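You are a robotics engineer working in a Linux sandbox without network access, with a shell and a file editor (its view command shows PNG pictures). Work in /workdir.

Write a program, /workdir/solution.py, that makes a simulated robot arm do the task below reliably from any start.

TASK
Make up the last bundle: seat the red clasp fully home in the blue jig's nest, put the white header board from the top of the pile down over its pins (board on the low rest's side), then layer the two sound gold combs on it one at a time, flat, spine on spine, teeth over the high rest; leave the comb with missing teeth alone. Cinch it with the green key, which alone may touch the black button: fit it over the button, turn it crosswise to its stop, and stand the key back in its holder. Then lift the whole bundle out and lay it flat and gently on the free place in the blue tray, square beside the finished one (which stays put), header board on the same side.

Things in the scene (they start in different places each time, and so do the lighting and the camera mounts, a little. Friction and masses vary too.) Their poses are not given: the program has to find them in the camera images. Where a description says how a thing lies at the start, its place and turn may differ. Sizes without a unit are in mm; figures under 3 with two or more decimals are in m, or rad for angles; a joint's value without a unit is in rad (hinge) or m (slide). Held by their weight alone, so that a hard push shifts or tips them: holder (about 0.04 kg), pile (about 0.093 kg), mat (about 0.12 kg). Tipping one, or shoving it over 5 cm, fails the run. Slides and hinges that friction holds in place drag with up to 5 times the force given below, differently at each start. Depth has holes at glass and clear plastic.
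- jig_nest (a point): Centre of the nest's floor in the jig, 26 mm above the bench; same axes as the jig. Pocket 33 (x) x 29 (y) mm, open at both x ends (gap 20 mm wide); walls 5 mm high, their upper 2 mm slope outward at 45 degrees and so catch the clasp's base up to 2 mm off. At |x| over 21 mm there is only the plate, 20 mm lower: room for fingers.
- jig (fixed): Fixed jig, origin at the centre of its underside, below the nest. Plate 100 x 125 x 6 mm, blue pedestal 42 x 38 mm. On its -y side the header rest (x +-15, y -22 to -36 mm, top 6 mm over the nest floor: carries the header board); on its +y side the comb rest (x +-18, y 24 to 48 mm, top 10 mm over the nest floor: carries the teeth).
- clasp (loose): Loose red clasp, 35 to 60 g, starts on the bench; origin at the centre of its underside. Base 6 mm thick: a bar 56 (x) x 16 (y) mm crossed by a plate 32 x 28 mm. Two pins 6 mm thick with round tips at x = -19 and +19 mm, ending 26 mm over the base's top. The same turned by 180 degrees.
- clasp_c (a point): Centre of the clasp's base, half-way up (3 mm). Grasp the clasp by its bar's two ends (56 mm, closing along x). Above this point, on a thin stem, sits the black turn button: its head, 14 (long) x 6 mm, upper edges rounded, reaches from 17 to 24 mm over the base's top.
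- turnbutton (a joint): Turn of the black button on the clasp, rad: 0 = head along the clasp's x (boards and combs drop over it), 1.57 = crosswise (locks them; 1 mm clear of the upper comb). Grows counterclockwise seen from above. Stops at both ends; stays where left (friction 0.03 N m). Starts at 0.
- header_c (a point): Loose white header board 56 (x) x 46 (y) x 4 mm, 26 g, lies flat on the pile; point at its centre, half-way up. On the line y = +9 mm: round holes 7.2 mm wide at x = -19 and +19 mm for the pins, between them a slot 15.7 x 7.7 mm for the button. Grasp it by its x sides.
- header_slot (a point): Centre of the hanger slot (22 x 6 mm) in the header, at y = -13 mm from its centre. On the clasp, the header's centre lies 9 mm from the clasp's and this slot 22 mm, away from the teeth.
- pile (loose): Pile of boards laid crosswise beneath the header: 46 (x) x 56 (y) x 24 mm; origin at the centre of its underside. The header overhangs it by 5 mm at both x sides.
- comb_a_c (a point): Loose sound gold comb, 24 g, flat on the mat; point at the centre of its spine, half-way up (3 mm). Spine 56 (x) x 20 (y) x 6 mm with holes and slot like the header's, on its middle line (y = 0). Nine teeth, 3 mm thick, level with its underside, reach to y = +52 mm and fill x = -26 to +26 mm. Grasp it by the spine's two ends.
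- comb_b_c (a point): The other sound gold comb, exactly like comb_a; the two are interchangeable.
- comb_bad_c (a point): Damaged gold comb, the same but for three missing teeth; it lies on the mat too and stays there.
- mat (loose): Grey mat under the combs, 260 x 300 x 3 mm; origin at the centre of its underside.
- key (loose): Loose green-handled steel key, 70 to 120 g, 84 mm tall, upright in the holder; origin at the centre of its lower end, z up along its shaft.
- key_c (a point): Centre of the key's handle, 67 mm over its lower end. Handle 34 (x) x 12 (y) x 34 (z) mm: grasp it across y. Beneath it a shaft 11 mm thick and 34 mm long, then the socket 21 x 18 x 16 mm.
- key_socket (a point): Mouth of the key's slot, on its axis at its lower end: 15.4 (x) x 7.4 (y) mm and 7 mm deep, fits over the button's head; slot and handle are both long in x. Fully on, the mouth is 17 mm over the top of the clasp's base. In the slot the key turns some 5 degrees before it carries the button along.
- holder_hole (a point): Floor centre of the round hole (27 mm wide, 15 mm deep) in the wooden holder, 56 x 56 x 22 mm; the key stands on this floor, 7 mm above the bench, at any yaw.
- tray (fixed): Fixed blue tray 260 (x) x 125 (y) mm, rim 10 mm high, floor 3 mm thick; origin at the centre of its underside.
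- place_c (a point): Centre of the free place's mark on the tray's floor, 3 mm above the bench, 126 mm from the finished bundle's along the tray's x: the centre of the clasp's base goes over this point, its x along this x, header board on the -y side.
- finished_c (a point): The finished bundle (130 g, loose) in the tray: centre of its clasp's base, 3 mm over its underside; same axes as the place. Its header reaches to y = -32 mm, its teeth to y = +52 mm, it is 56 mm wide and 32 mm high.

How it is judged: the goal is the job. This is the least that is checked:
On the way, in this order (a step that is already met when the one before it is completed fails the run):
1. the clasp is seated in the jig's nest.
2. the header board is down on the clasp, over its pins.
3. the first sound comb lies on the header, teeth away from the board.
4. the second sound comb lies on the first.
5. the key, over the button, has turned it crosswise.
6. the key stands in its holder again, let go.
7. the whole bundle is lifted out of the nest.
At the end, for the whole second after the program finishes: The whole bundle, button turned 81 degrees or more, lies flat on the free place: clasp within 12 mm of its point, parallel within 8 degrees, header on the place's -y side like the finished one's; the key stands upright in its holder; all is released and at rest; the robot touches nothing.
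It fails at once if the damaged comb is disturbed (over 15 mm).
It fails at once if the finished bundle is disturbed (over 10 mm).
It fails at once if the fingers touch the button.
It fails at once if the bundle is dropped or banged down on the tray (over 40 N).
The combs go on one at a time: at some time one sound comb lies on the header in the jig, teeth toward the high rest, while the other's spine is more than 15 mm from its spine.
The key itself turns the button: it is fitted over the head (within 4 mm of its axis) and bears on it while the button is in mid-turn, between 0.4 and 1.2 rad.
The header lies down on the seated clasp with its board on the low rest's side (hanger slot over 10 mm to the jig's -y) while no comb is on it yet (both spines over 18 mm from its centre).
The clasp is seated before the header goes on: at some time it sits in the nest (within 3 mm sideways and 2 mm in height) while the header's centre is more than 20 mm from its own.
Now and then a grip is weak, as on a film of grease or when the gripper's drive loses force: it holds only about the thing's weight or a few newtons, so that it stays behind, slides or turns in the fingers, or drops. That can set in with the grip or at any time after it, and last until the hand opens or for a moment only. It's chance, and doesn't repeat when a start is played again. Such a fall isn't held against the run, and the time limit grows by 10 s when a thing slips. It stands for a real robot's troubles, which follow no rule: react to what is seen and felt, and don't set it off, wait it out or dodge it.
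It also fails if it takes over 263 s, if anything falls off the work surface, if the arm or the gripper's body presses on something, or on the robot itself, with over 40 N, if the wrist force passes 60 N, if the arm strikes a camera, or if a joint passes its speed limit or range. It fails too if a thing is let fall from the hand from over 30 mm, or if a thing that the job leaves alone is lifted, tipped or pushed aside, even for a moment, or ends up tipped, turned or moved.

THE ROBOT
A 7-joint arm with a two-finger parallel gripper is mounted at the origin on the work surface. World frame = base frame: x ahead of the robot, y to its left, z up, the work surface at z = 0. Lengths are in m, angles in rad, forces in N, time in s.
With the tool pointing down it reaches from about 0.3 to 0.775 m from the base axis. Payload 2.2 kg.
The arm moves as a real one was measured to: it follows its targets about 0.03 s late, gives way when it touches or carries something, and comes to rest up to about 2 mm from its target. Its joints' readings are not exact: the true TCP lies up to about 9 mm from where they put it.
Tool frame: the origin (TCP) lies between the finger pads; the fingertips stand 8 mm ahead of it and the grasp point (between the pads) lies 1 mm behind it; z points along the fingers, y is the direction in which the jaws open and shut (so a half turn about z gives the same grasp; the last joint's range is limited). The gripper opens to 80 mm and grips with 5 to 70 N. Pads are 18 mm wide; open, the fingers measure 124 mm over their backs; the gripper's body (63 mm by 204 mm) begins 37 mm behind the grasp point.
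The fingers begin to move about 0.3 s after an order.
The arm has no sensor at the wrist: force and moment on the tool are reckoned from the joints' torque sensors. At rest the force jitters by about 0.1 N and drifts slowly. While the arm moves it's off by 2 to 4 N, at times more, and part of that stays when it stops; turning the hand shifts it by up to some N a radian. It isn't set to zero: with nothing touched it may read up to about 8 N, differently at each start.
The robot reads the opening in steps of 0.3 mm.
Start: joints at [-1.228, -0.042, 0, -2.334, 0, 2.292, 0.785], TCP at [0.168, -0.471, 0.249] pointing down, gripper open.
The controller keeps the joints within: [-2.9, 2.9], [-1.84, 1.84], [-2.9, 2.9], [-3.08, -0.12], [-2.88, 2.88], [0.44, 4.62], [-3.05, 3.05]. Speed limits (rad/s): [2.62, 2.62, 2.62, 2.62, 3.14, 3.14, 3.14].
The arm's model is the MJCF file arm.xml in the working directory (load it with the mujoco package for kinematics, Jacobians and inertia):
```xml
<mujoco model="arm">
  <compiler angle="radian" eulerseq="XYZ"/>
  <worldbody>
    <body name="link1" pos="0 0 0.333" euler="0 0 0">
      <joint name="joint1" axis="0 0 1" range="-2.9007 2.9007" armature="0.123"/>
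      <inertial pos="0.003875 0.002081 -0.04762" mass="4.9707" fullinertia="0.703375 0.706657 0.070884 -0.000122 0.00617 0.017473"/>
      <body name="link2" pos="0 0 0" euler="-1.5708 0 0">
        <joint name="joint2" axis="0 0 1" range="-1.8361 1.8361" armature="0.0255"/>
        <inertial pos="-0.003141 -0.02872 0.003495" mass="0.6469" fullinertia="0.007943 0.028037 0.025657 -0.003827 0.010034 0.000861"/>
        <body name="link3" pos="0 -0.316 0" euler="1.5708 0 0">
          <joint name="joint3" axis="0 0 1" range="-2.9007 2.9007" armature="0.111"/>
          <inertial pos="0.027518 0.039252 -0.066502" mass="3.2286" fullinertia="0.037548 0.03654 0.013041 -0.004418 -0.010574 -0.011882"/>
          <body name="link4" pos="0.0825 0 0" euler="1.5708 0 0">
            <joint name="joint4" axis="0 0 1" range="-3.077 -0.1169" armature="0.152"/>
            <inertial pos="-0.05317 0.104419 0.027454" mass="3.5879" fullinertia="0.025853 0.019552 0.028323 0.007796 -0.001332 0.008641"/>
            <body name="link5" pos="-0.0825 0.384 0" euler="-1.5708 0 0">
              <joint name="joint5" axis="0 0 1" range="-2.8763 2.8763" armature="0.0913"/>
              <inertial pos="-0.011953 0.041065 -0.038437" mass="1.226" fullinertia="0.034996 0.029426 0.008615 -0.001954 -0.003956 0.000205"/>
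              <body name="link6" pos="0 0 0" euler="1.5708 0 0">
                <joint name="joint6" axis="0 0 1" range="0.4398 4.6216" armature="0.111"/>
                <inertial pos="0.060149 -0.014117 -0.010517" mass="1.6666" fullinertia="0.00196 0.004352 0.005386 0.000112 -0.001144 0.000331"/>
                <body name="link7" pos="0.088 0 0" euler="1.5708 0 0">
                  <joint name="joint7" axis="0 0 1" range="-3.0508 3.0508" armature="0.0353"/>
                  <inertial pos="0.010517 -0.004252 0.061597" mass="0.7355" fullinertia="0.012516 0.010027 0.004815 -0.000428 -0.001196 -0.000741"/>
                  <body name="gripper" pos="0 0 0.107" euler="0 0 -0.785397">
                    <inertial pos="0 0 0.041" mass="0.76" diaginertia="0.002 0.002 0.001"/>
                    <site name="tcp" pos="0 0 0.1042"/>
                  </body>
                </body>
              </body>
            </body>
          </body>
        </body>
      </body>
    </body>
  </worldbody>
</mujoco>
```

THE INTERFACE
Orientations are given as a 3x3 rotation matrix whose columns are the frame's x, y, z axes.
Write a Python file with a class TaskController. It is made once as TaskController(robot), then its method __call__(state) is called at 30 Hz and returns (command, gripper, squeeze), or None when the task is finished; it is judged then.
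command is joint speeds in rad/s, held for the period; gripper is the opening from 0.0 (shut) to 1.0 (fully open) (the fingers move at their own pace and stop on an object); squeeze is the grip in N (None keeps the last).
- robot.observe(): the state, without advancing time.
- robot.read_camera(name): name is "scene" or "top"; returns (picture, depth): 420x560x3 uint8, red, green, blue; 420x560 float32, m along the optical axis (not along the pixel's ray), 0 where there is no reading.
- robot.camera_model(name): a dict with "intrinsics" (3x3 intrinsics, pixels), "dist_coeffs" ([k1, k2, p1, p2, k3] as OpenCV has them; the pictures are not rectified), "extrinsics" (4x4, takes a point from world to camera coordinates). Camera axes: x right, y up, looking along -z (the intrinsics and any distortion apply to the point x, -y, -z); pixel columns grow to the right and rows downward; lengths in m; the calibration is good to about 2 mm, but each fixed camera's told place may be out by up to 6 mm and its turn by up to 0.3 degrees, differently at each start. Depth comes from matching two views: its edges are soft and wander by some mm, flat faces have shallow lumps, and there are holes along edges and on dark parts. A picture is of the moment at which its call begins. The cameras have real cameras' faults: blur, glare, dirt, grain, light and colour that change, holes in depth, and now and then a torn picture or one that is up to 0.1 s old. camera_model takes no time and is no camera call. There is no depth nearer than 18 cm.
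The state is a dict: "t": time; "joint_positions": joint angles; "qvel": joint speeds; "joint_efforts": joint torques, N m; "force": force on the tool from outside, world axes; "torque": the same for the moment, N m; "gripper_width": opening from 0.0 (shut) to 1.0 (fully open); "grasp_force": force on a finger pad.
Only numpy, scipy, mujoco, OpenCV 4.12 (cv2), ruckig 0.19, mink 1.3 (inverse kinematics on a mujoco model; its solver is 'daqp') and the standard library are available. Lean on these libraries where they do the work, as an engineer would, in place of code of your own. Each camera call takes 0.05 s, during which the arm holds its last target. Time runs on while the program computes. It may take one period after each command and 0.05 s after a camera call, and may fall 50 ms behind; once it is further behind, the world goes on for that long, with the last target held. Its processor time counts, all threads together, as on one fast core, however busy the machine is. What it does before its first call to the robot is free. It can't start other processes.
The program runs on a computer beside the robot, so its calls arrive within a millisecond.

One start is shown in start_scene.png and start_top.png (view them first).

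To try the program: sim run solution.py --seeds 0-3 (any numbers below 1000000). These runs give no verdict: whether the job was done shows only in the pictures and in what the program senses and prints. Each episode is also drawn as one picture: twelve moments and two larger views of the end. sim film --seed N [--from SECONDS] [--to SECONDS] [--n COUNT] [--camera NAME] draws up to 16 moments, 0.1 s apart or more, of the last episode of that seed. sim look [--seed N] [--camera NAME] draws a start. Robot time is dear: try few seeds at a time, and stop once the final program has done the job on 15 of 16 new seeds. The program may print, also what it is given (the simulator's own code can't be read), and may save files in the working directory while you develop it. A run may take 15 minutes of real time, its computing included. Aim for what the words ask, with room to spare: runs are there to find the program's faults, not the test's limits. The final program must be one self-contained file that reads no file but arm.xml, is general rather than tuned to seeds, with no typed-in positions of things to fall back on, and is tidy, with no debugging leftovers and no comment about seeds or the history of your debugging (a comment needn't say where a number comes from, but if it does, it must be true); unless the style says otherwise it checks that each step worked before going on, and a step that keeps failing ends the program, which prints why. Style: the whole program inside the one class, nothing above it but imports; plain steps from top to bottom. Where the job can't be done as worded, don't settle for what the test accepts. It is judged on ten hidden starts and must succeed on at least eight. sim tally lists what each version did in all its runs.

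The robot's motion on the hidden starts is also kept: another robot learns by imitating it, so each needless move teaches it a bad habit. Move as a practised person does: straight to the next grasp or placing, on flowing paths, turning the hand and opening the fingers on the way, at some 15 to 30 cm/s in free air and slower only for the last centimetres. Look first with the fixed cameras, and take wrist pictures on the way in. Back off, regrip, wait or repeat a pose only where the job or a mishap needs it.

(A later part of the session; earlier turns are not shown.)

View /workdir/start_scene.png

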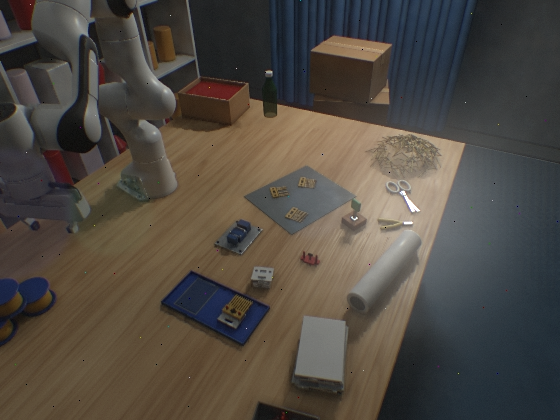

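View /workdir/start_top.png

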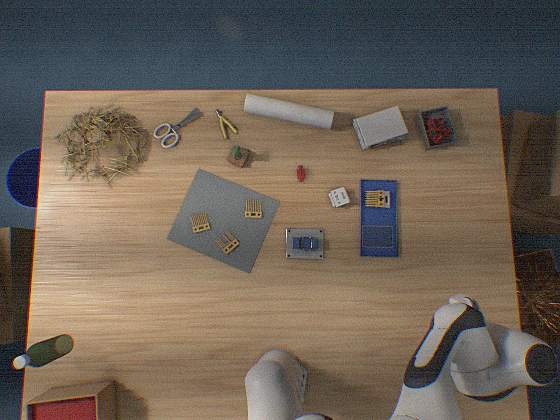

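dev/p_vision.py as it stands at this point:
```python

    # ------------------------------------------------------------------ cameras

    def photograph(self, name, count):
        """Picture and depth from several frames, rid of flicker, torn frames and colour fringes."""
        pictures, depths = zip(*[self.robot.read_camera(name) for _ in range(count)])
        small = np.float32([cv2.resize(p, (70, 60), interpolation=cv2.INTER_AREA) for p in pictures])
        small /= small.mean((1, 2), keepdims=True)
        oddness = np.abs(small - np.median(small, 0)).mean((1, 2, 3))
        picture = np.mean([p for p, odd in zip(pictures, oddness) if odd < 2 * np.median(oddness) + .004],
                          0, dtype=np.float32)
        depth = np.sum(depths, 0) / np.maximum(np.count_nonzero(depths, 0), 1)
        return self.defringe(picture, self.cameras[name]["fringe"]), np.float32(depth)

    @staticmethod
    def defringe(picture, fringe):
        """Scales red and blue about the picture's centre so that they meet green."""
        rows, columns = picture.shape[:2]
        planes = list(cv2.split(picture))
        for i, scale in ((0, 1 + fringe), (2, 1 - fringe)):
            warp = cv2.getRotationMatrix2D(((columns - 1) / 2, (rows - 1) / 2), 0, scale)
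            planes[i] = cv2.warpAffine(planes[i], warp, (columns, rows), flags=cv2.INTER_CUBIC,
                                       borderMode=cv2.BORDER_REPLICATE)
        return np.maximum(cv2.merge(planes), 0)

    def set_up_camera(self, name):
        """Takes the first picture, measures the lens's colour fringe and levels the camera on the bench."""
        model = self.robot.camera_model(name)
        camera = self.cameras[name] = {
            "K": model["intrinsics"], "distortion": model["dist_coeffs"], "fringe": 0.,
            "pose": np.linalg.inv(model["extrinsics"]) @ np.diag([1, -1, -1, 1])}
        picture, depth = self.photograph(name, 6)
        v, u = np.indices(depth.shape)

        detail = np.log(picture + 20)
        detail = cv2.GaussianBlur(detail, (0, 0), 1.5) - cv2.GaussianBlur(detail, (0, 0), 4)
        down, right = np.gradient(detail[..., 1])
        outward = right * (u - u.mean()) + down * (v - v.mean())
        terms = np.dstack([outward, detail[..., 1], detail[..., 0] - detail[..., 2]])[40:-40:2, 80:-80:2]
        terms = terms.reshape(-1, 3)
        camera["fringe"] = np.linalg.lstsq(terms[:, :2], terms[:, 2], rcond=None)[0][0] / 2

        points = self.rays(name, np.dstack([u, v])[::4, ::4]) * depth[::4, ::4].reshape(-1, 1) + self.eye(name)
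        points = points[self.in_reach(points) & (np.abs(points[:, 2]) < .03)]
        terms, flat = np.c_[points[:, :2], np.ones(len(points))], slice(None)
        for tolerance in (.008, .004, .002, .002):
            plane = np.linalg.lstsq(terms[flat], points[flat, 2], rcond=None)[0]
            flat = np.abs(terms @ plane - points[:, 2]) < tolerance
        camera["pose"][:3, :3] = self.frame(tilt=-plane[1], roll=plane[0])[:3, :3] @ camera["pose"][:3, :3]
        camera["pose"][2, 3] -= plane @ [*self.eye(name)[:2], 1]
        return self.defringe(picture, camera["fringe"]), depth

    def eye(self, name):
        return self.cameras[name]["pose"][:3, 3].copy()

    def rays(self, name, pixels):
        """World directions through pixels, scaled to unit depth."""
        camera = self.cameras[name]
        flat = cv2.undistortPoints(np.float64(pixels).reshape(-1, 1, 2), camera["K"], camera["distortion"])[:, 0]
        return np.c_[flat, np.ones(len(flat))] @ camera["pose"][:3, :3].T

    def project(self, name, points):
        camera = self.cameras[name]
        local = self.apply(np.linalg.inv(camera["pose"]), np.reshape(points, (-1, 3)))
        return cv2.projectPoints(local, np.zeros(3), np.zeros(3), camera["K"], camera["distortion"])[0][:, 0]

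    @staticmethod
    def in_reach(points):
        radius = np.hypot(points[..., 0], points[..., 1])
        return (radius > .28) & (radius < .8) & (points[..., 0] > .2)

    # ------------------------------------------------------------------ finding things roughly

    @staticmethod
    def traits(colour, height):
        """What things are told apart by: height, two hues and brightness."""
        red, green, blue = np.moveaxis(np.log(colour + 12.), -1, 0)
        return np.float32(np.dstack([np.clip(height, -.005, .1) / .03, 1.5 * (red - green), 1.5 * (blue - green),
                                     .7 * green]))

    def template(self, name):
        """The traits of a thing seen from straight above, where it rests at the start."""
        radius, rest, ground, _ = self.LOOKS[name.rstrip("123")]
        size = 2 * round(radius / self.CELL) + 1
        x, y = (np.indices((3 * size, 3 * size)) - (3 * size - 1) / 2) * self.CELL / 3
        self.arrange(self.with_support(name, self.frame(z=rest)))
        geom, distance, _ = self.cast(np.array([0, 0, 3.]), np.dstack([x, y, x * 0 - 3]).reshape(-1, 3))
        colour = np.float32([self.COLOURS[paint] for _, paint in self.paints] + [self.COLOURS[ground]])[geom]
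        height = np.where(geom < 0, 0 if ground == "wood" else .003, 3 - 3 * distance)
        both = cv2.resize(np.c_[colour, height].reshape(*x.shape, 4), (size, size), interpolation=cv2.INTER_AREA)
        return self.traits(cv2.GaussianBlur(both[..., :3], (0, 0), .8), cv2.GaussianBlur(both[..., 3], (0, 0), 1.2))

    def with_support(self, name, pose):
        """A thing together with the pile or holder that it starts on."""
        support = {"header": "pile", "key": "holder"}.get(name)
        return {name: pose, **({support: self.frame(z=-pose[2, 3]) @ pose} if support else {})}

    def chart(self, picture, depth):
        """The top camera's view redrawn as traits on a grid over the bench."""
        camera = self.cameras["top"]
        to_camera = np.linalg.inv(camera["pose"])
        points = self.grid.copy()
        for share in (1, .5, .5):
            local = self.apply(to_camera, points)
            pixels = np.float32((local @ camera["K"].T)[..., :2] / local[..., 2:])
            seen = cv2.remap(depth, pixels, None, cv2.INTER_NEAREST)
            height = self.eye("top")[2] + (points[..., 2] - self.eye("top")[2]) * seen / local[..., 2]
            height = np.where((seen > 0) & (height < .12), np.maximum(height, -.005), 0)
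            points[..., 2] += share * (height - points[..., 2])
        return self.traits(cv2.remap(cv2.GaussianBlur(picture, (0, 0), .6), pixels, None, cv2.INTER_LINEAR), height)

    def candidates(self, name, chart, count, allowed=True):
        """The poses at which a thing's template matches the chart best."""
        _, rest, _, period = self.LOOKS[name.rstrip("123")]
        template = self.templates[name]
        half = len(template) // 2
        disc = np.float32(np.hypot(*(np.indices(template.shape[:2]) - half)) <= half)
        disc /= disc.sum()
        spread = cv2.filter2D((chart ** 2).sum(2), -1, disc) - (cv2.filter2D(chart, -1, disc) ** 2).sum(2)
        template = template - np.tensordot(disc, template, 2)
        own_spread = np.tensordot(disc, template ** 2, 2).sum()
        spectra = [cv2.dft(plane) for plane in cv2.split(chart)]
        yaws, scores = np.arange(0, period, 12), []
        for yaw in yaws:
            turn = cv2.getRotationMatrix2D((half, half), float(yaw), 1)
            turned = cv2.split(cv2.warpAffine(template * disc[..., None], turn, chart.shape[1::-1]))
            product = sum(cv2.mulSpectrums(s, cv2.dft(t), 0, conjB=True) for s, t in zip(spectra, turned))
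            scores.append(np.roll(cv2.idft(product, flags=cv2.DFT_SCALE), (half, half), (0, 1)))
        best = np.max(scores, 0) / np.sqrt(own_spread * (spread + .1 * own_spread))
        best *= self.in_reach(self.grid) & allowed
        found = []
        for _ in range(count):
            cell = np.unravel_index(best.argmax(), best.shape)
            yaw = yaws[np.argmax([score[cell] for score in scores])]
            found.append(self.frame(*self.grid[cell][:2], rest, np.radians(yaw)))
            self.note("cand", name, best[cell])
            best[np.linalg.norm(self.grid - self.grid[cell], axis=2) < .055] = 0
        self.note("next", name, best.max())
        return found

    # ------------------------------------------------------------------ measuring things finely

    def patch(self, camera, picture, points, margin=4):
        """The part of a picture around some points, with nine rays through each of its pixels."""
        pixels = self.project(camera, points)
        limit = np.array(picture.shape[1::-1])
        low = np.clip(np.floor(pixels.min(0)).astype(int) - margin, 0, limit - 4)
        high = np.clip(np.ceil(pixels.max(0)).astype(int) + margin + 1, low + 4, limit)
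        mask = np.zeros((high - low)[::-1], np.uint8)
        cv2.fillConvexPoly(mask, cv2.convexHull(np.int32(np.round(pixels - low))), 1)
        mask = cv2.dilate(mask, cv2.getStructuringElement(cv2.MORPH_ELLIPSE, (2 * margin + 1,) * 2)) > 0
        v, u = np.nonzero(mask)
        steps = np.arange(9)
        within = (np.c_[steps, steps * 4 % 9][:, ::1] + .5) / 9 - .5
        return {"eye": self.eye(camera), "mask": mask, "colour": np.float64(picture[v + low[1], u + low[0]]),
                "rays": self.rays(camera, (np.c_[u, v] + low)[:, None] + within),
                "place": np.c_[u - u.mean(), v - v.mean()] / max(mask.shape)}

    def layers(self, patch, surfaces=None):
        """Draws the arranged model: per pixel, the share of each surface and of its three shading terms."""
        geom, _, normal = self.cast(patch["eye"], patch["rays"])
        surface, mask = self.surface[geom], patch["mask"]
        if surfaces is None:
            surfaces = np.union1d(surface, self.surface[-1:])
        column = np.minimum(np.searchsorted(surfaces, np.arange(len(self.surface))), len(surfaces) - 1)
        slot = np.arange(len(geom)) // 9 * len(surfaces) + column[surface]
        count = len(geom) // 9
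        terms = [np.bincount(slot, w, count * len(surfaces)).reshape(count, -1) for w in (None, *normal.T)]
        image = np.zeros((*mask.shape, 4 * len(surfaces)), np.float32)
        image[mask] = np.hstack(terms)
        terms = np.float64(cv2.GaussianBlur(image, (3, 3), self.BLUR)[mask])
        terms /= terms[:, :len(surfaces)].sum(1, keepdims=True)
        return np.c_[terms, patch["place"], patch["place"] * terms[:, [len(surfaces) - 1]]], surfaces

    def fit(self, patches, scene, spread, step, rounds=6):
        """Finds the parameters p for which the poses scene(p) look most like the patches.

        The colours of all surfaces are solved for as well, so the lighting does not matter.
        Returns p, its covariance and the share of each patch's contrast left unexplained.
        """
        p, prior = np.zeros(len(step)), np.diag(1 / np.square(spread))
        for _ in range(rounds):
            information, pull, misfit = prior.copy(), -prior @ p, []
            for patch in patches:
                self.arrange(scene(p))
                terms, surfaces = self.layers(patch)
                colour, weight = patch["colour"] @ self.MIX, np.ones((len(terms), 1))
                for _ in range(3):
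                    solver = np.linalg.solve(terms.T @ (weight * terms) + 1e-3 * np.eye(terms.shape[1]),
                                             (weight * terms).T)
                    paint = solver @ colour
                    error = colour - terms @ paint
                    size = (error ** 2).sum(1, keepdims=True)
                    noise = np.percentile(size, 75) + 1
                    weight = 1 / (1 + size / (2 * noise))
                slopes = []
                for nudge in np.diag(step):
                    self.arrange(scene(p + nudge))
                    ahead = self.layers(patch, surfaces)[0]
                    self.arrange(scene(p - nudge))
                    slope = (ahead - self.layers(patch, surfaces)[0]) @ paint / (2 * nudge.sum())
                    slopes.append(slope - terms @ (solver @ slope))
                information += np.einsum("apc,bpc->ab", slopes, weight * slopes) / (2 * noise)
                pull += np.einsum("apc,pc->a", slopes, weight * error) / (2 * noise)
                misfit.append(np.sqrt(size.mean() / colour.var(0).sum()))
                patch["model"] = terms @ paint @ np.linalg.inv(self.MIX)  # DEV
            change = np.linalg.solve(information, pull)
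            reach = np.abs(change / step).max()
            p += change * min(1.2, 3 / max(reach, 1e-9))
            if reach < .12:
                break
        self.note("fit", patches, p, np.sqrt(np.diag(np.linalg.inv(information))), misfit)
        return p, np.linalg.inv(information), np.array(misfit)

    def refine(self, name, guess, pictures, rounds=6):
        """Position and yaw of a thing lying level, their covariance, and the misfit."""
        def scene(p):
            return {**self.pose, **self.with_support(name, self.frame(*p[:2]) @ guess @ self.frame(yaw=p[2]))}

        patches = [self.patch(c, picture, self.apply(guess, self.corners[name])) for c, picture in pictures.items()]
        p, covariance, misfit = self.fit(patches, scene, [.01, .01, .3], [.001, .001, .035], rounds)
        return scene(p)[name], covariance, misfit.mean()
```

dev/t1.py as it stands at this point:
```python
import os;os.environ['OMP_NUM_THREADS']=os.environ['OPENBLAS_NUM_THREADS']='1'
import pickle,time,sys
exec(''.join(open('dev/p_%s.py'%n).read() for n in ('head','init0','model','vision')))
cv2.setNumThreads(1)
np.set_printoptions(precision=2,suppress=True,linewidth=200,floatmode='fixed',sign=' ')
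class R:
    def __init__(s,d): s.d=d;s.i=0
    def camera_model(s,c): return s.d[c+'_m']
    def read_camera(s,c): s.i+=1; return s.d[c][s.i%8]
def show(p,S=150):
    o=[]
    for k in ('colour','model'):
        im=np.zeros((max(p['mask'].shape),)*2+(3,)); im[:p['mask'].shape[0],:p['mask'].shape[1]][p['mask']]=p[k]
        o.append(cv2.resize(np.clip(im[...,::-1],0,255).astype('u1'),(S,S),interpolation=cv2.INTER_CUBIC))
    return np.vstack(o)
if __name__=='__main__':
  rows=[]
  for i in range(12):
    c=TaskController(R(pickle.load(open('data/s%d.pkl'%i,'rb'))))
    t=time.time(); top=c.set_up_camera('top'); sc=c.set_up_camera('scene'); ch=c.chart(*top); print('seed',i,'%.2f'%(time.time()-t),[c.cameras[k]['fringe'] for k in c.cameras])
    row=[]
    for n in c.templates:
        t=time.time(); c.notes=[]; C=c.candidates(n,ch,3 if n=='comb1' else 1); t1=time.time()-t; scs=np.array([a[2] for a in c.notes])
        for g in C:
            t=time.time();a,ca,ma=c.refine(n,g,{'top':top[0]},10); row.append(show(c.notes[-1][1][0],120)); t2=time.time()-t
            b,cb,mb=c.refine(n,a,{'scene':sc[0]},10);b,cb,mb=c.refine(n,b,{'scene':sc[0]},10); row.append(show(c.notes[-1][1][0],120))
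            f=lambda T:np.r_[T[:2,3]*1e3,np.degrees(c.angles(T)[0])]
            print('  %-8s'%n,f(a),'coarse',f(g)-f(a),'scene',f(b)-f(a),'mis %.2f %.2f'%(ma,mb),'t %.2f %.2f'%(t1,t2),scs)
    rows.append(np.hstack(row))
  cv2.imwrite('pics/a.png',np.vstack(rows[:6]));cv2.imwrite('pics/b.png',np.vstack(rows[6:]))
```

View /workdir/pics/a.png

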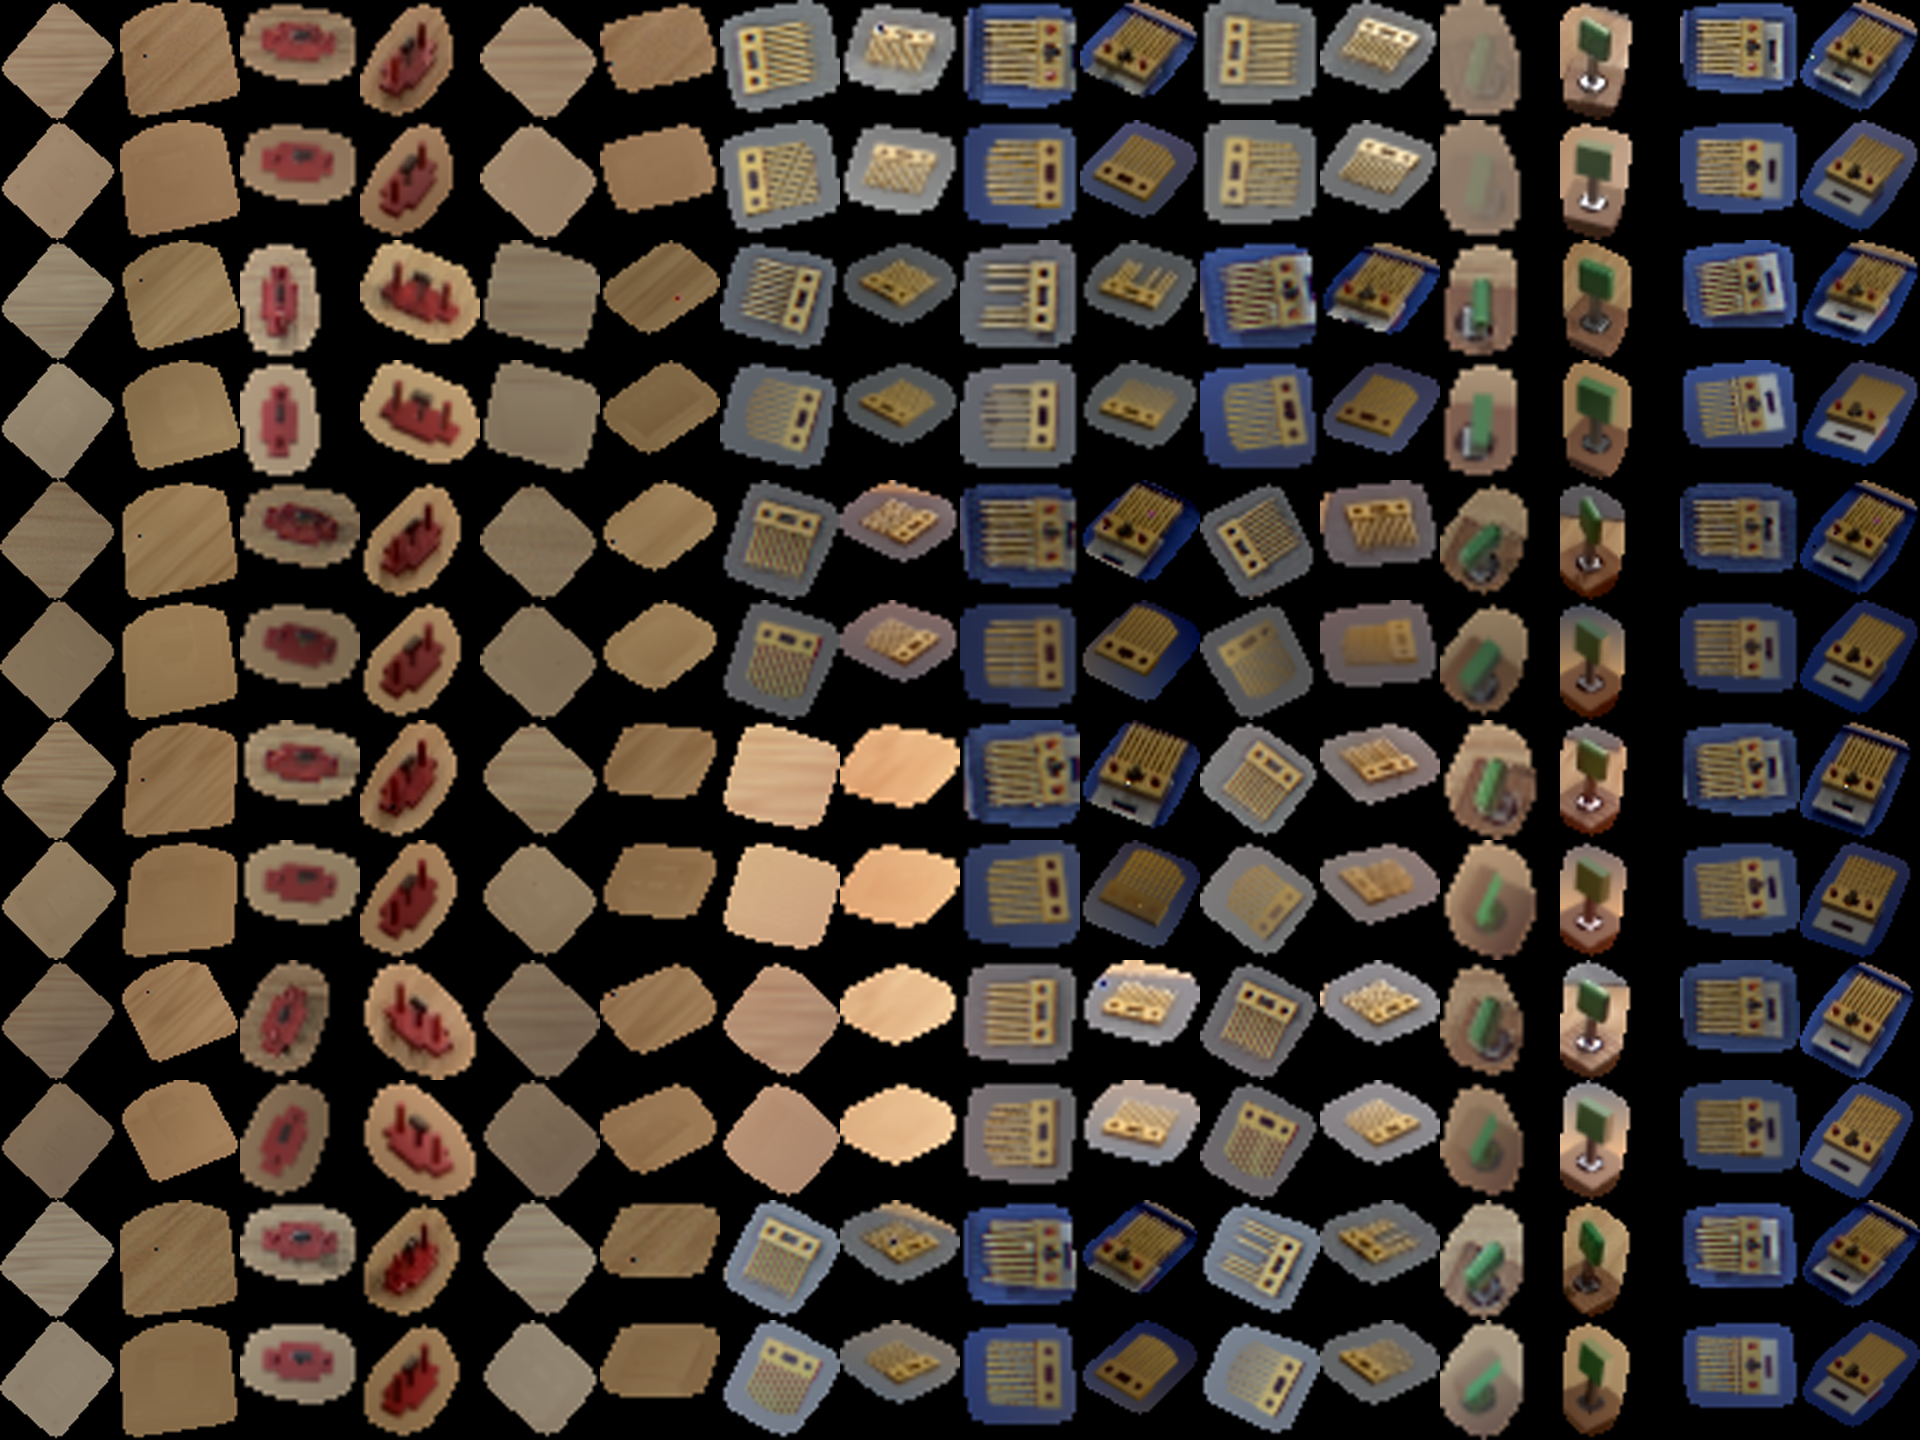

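```bash
cd /workdir; python - <<'E'
s=open('dev/p_vision.py').read()
s=s.replace("return (radius > .28) & (radius < .8) & (points[..., 0] > .2)","return (radius < .8) & (points[..., 0] > .28) & (np.abs(points[..., 1]) < .58)")
s=s.replace("[:, ::1]","")
s=s.replace("""        found = []
        for _ in range(count):
""","""        found = []
        for _ in range(count):
""")
open('dev/p_vision.py','w').write(s)
s=open('dev/t1.py').read()
s=s.replace("for n in c.templates:","al=np.ones(ch.shape[:2],bool)\n    for n in ('finished','jig','key','header','clasp','comb1'):").replace("else 1); t1","else 1,al); t1")
s=s.replace("        for g in C:\n","        for g in C:\n            al&=np.linalg.norm(c.grid[...,:2]-g[:2,3],axis=2)>.06\n")
s=s.replace("            f=lambda","            keep.append((i,n,a,b,c.cameras,top[0],sc[0]))\n            f=lambda").replace("  rows=[]\n","  rows=[];keep=[]\n")
s+="  pickle.dump(keep,open('data/keep.pkl','wb'))\n"
open('dev/t1.py','w').write(s)
E
python dev/t1.py | grep -E "seed|jig|header|comb"; cat > dev/t2.py <<'E'
from t1 import *
K=pickle.load(open('data/keep.pkl','rb'));c=TaskController(None);c.BLUR=.01
for cam in ('top','scene'):
 for seeds in (range(12),[0],[1],[2],[5],[9]):
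  X=[[],[]];Y=[[],[]]
  for i,n,a,b,cams,t,s in K:
    if n not in('clasp','finished','jig') or i not in seeds: continue
    c.cameras=cams;c.refine(n,a if cam=='top' else b,{cam:t if cam=='top' else s},1);p=c.notes[-1][1][0]
    m=p['mask'];I=np.zeros(m.shape+(3,));M=I.copy();I[m]=p['colour']@c.MIX;M[m]=p['model']@c.MIX
    v,u=np.nonzero(cv2.erode(m.astype('u1'),np.ones((7,7)),borderValue=0))
    for ch in range(3):
        X[ch>0].append(np.stack([M[v+a,u+b,ch] for a in range(-3,4) for b in range(-3,4)],1));Y[ch>0].append(I[v,u,ch])
  for k in (0,1):
    w=np.linalg.lstsq(np.vstack(X[k]),np.hstack(Y[k]))[0].reshape(7,7)
    print(cam,seeds,k,w.sum(0),w.sum(1))
E
PYTHONPATH=dev python dev/t2.py
```

View /workdir/pics/b.png

```text
seed 0 0.14 [np.float64(-0.00455876035987496), np.float64(-0.0023271209813817257)]
  jig      [431.45  79.53 -16.73] coarse [-0.45 -0.03  4.73] scene [ 1.96 -2.98  0.50] mis 0.53 0.46 t 0.16 0.23 [ 0.83  0.53]
  header   [467.24 -80.35  10.24] coarse [ 2.76  0.85  1.76] scene [ 0.99 -4.62  0.13] mis 0.38 0.27 t 0.16 0.07 [ 0.88  0.42]
  comb1    [ 511.07  418.30 -170.25] coarse [ 0.93  0.20  2.25] scene [ 1.85 -3.96  0.41] mis 0.44 0.55 t 0.19 0.07 [ 0.86  0.82  0.68  0.43]
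  comb1    [ 580.15  274.98  176.68] coarse [ 0.85 -0.48  3.32] scene [ 1.87 -3.73  0.32] mis 0.43 0.33 t 0.19 0.08 [ 0.86  0.82  0.68  0.43]
  comb1    [ 446.12  286.22   25.00] coarse [-0.12  0.28 -1.00] scene [ 1.26 -4.62 -0.81] mis 0.60 0.53 t 0.19 0.04 [ 0.86  0.82  0.68  0.43]
seed 1 0.14 [np.float64(-0.004706698901367719), np.float64(-0.002519574554331697)]
  jig      [ 425.57   64.42   15.38] coarse [ 2.43  0.08 -3.38] scene [ 0.92 -3.83 -0.08] mis 0.54 0.36 t 0.16 0.28 [ 0.86  0.53]
  header   [494.74 -75.44  -7.30] coarse [ 2.26 -1.06  7.30] scene [-0.85 -3.38 -0.26] mis 0.32 0.34 t 0.16 0.10 [ 0.89  0.44]
  comb1    [442.75 255.11 -16.00] coarse [ 0.25  1.39  4.00] scene [-0.43 -1.10  0.24] mis 0.54 0.25 t 0.18 0.09 [ 0.84  0.80  0.78  0.46]
  comb1    [530.80 232.67  -1.81] coarse [ 2.20 -0.17  1.81] scene [ 0.52 -1.09 -1.03] mis 0.59 0.38 t 0.18 0.14 [ 0.84  0.80  0.78  0.46]
  comb1    [ 402.44  380.50   59.57] coarse [-1.44  2.00  0.43] scene [ 3.50 -4.70 -5.84] mis 0.76 0.64 t 0.18 0.12 [ 0.84  0.80  0.78  0.46]
seed 2 0.12 [np.float64(-0.0044939186702467136), np.float64(-0.002266231440331531)]
  jig      [566.75 -96.79 -14.42] coarse [ 2.25 -0.71  2.42] scene [-3.07 -4.41  1.07] mis 0.50 0.44 t 0.17 0.17 [ 0.86  0.55]
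  header   [ 399.93 -227.48  -18.74] coarse [ 1.07 -2.02 -5.26] scene [-2.85 -1.17  0.75] mis 0.43 0.28 t 0.16 0.06 [ 0.89  0.37]
  comb1    [ 545.37  334.31   76.14] coarse [-0.37  0.19 -4.14] scene [-2.17 -5.89 -0.51] mis 0.48 0.49 t 0.18 0.08 [ 0.83  0.78  0.78  0.43]
  comb1    [ 503.48  235.09  121.60] coarse [-0.48  0.41 -1.60] scene [-2.72 -4.84 -0.02] mis 0.75 0.60 t 0.18 0.06 [ 0.83  0.78  0.78  0.43]
  comb1    [ 650.88  215.45   43.96] coarse [-0.88 -0.95 -7.96] scene [-3.09 -5.27 -0.19] mis 0.57 0.40 t 0.18 0.10 [ 0.83  0.78  0.78  0.43]
seed 3 0.12 [np.float64(-0.004369494324007484), np.float64(-0.0022553022098955955)]
  jig      [ 504.55  105.41    2.53] coarse [ 1.45  1.09 -2.53] scene [-3.72  3.58  1.47] mis 0.54 0.45 t 0.18 0.14 [ 0.86  0.53]
  header   [505.64 -90.89   4.60] coarse [ 3.36 -0.61 -4.60] scene [-4.04  4.13  0.03] mis 0.39 0.29 t 0.17 0.08 [ 0.90  0.36]
  comb1    [ 570.44  328.69   53.19] coarse [-1.44 -0.19 -5.19] scene [-4.13  6.77 -0.43] mis 0.46 0.34 t 0.20 0.09 [ 0.79  0.77  0.74  0.43]
  comb1    [ 451.54  281.40  145.21] coarse [ 0.46 -0.90 -1.21] scene [-5.89  6.06  0.89] mis 0.76 0.57 t 0.20 0.12 [ 0.79  0.77  0.74  0.43]
  comb1    [ 495.29  405.23   20.73] coarse [ 1.71  1.27  3.27] scene [-5.12  6.53 -1.46] mis 0.58 0.50 t 0.20 0.07 [ 0.79  0.77  0.74  0.43]
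seed 4 0.13 [np.float64(-0.004405383224870846), np.float64(-0.002426692205074443)]
  jig      [472.31  37.11 -15.13] coarse [ 0.69  0.39  3.13] scene [ 0.15 -2.65  2.17] mis 0.56 0.43 t 0.18 0.21 [ 0.87  0.52]
  header   [ 468.13 -121.54   26.03] coarse [ 1.87  0.04 -2.03] scene [ 0.86 -1.44 -0.02] mis 0.39 0.30 t 0.16 0.07 [ 0.87  0.40]
  comb1    [ 499.02  435.61    4.01] coarse [ 0.98  0.89 -4.01] scene [-3.04 -3.71 -0.19] mis 0.43 0.57 t 0.19 0.06 [ 0.84  0.82  0.79  0.43]
  comb1    [ 441.77  328.28   66.59] coarse [-1.77  0.22 -6.59] scene [-2.47 -3.60 -0.16] mis 0.48 0.40 t 0.19 0.08 [ 0.84  0.82  0.79  0.43]
  comb1    [ 584.37  327.22   22.03] coarse [-0.37  1.28  1.97] scene [-2.92 -3.21  0.41] mis 0.58 0.41 t 0.19 0.10 [ 0.84  0.82  0.79  0.43]
seed 5 0.13 [np.float64(-0.0045771424373546345), np.float64(-0.0020214687989326607)]
  jig      [433.06  -5.10  -7.89] coarse [ 0.94  0.60 -4.11] scene [ 1.98  0.10  1.68] mis 0.51 0.43 t 0.17 0.28 [ 0.86  0.54]
  header   [ 525.91 -240.73  -10.67] coarse [ 1.09 -0.77 -1.33] scene [ 2.61  2.44  0.53] mis 0.36 0.28 t 0.16 0.05 [ 0.88  0.40]
  comb1    [ 510.49  456.94   65.87] coarse [-1.49  0.56 -5.87] scene [-1.89  3.69 -0.49] mis 0.48 0.58 t 0.20 0.09 [ 0.80  0.77  0.73  0.44]
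  comb1    [446.51 310.20 -27.18] coarse [-0.51  0.30  3.18] scene [-0.56  3.21  0.56] mis 0.55 0.37 t 0.20 0.09 [ 0.80  0.77  0.73  0.44]
  comb1    [ 583.85  296.11   71.63] coarse [ 0.15  2.39  0.37] scene [-0.06  4.43 -0.95] mis 0.44 0.27 t 0.20 0.09 [ 0.80  0.77  0.73  0.44]
seed 6 0.12 [np.float64(-0.0044042144377053685), np.float64(-0.0024314604701525903)]
  jig      [425.10 -99.39  -4.05] coarse [-0.10 -1.11  4.05] scene [ 0.89 -2.70 -0.02] mis 0.53 0.38 t 0.16 0.20 [ 0.84  0.48]
  header   [ 545.20 -272.14  176.76] coarse [ 2.80 -2.36  3.24] scene [ 2.27 -3.14  1.10] mis 0.47 0.46 t 0.16 0.10 [ 0.87  0.43]
  comb1    [ 584.77  114.72   36.57] coarse [ 2.23  0.78 -0.57] scene [ 2.07 -5.23  0.20] mis 0.49 0.32 t 0.21 0.09 [ 0.85  0.79  0.69  0.43]
  comb1    [ 558.14  251.23   13.25] coarse [ 1.86 -0.73 -1.25] scene [ 2.26 -5.04 -0.84] mis 0.53 0.37 t 0.21 0.09 [ 0.85  0.79  0.69  0.43]
  comb1    [462.60 238.00 -32.08] coarse [ 4.40  0.50  8.08] scene [ 1.75 -5.49  1.79] mis 0.52 0.67 t 0.21 0.08 [ 0.85  0.79  0.69  0.43]
seed 7 0.12 [np.float64(-0.0045358232842377276), np.float64(-0.0023359515064486957)]
  jig      [460.94  -1.44  12.57] coarse [ 0.06 -0.06 -0.57] scene [ 6.75  4.40  1.20] mis 0.58 0.42 t 0.17 0.10 [ 0.87  0.42]
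  header   [ 521.10 -121.35   -3.48] coarse [ 2.90 -3.15  3.48] scene [ 5.88  3.59  0.07] mis 0.38 0.38 t 0.16 0.10 [ 0.90  0.41]
  comb1    [495.56 243.71 -37.68] coarse [ 1.44  0.79  1.68] scene [ 7.61  6.00  0.60] mis 0.46 0.32 t 0.27 0.06 [ 0.85  0.82  0.80  0.44]
  comb1    [433.82 361.23 -54.47] coarse [ 0.18  0.27  6.47] scene [ 8.06  6.29  0.39] mis 0.43 0.35 t 0.27 0.11 [ 0.85  0.82  0.80  0.44]
  comb1    [ 389.18  189.29   38.58] coarse [-0.18  1.21 -2.58] scene [ 7.51  5.31  0.76] mis 0.56 0.41 t 0.27 0.07 [ 0.85  0.82  0.80  0.44]
seed 8 0.12 [np.float64(-0.00453403108246639), np.float64(-0.0027277766264346558)]
  jig      [530.34 -18.08 -14.84] coarse [ 2.66 -1.42  2.84] scene [ 2.05  0.73  1.11] mis 0.50 0.43 t 0.17 0.34 [ 0.86  0.49]
  header   [ 459.71 -169.97    5.11] coarse [ 1.29 -2.53 -5.11] scene [ 2.74  3.76 -0.03] mis 0.45 0.26 t 0.18 0.16 [ 0.90  0.39]
  comb1    [500.95 200.46 -45.27] coarse [ 2.05  2.04 -2.73] scene [ 1.76  3.24  1.49] mis 0.50 0.37 t 0.19 0.10 [ 0.82  0.79  0.73  0.43]
  comb1    [413.63 148.06  -5.04] coarse [ 2.37  0.44  5.04] scene [ 2.53  2.64  1.10] mis 0.53 0.42 t 0.19 0.10 [ 0.82  0.79  0.73  0.43]
  comb1    [476.17 346.81 -49.87] coarse [ 2.83  2.69  1.87] scene [ 2.89  1.93  8.25] mis 0.78 0.72 t 0.19 0.15 [ 0.82  0.79  0.73  0.43]
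seed 9 0.13 [np.float64(-0.0046112117516521715), np.float64(-0.002312004265542619)]
  jig      [ 583.28   25.80    9.00] coarse [ 0.72 -0.30  3.00] scene [-7.92 -1.68  0.78] mis 0.55 0.41 t 0.17 0.19 [ 0.86  0.54]
  header   [ 518.08 -121.14   16.70] coarse [ 2.92 -0.36 -4.70] scene [-8.55 -2.66 -0.50] mis 0.37 0.26 t 0.15 0.08 [ 0.88  0.43]
  comb1    [ 610.04  231.75   13.65] coarse [ 0.96  0.75 -1.65] scene [-8.12  0.34 -1.16] mis 0.50 0.30 t 0.18 0.06 [ 0.81  0.81  0.69  0.43]
  comb1    [487.00 238.05 -58.14] coarse [ 1.00  0.45 -1.86] scene [-9.89  0.38  0.17] mis 0.49 0.29 t 0.18 0.08 [ 0.81  0.81  0.69  0.43]
  comb1    [525.17 329.58 -16.33] coarse [ 1.83  1.92  4.33] scene [-9.11  0.77 -0.88] mis 0.59 0.42 t 0.18 0.09 [ 0.81  0.81  0.69  0.43]
seed 10 0.11 [np.float64(-0.0045830998629490804), np.float64(-0.002651975246483832)]
  jig      [459.80  64.84 -12.46] coarse [ 1.20  2.66  0.46] scene [ 0.32  4.85  1.80] mis 0.49 0.45 t 0.16 0.43 [ 0.88  0.54]
  header   [494.71 -84.65   2.90] coarse [ 2.29 -0.85 -2.90] scene [ 0.05  5.93  0.29] mis 0.43 0.32 t 0.15 0.05 [ 0.91  0.39]
  comb1    [ 401.38  418.55  165.24] coarse [-0.38 -0.05  2.76] scene [ 0.14  2.87 -1.52] mis 0.46 0.44 t 0.19 0.06 [ 0.82  0.81  0.81  0.43]
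  comb1    [495.28 261.11  -9.89] coarse [-1.28  1.39 -2.11] scene [-0.39  3.86 -0.27] mis 0.54 0.41 t 0.19 0.07 [ 0.82  0.81  0.81  0.43]
  comb1    [ 370.92  248.29 -120.51] coarse [ 0.08 -0.79  0.51] scene [ 2.79  5.96 -0.18] mis 0.71 0.58 t 0.19 0.08 [ 0.82  0.81  0.81  0.43]
seed 11 0.12 [np.float64(-0.004619633932315597), np.float64(-0.002206853744611283)]
  jig      [534.02   4.22 -16.44] coarse [ 1.98  0.28  4.44] scene [ 0.41 -8.27  0.54] mis 0.51 0.43 t 0.18 0.17 [ 0.84  0.53]
  header   [ 444.50 -200.82    7.33] coarse [ 1.50 -1.68  4.67] scene [ 0.99 -5.51  0.37] mis 0.38 0.30 t 0.15 0.08 [ 0.89  0.43]
  comb1    [ 439.22  287.07  154.44] coarse [ 0.78 -0.57  1.56] scene [ 0.33 -8.99 -1.39] mis 0.49 0.36 t 0.18 0.06 [ 0.71  0.68  0.67  0.44]
  comb1    [ 546.51  257.54   16.56] coarse [ 1.49  1.96 -4.56] scene [-0.09 -8.84 -0.84] mis 0.59 0.57 t 0.18 0.08 [ 0.71  0.68  0.67  0.44]
  comb1    [ 571.57  361.42   30.40] coarse [ 0.43  0.08 -6.40] scene [-1.75 -1.19  2.03] mis 0.52 0.59 t 0.18 0.10 [ 0.71  0.68  0.67  0.44]
Traceback (most recent call last):
  File "/workdir/dev/t2.py", line 1, in <module>
    from t1 import *
  File "/workdir/dev/t1.py", line 3, in <module>
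    exec(''.join(open('dev/p_%s.py'%n).read() for n in ('head','init0','model','vision')))
    ~~~~^^^^^^^^^^^^^^^^^^^^^^^^^^^^^^^^^^^^^^^^^^^^^^^^^^^^^^^^^^^^^^^^^^^^^^^^^^^^^^^^^^
  File "<string>", line 1, in <module>
ModuleNotFoundError: No module named 'cv2'
```

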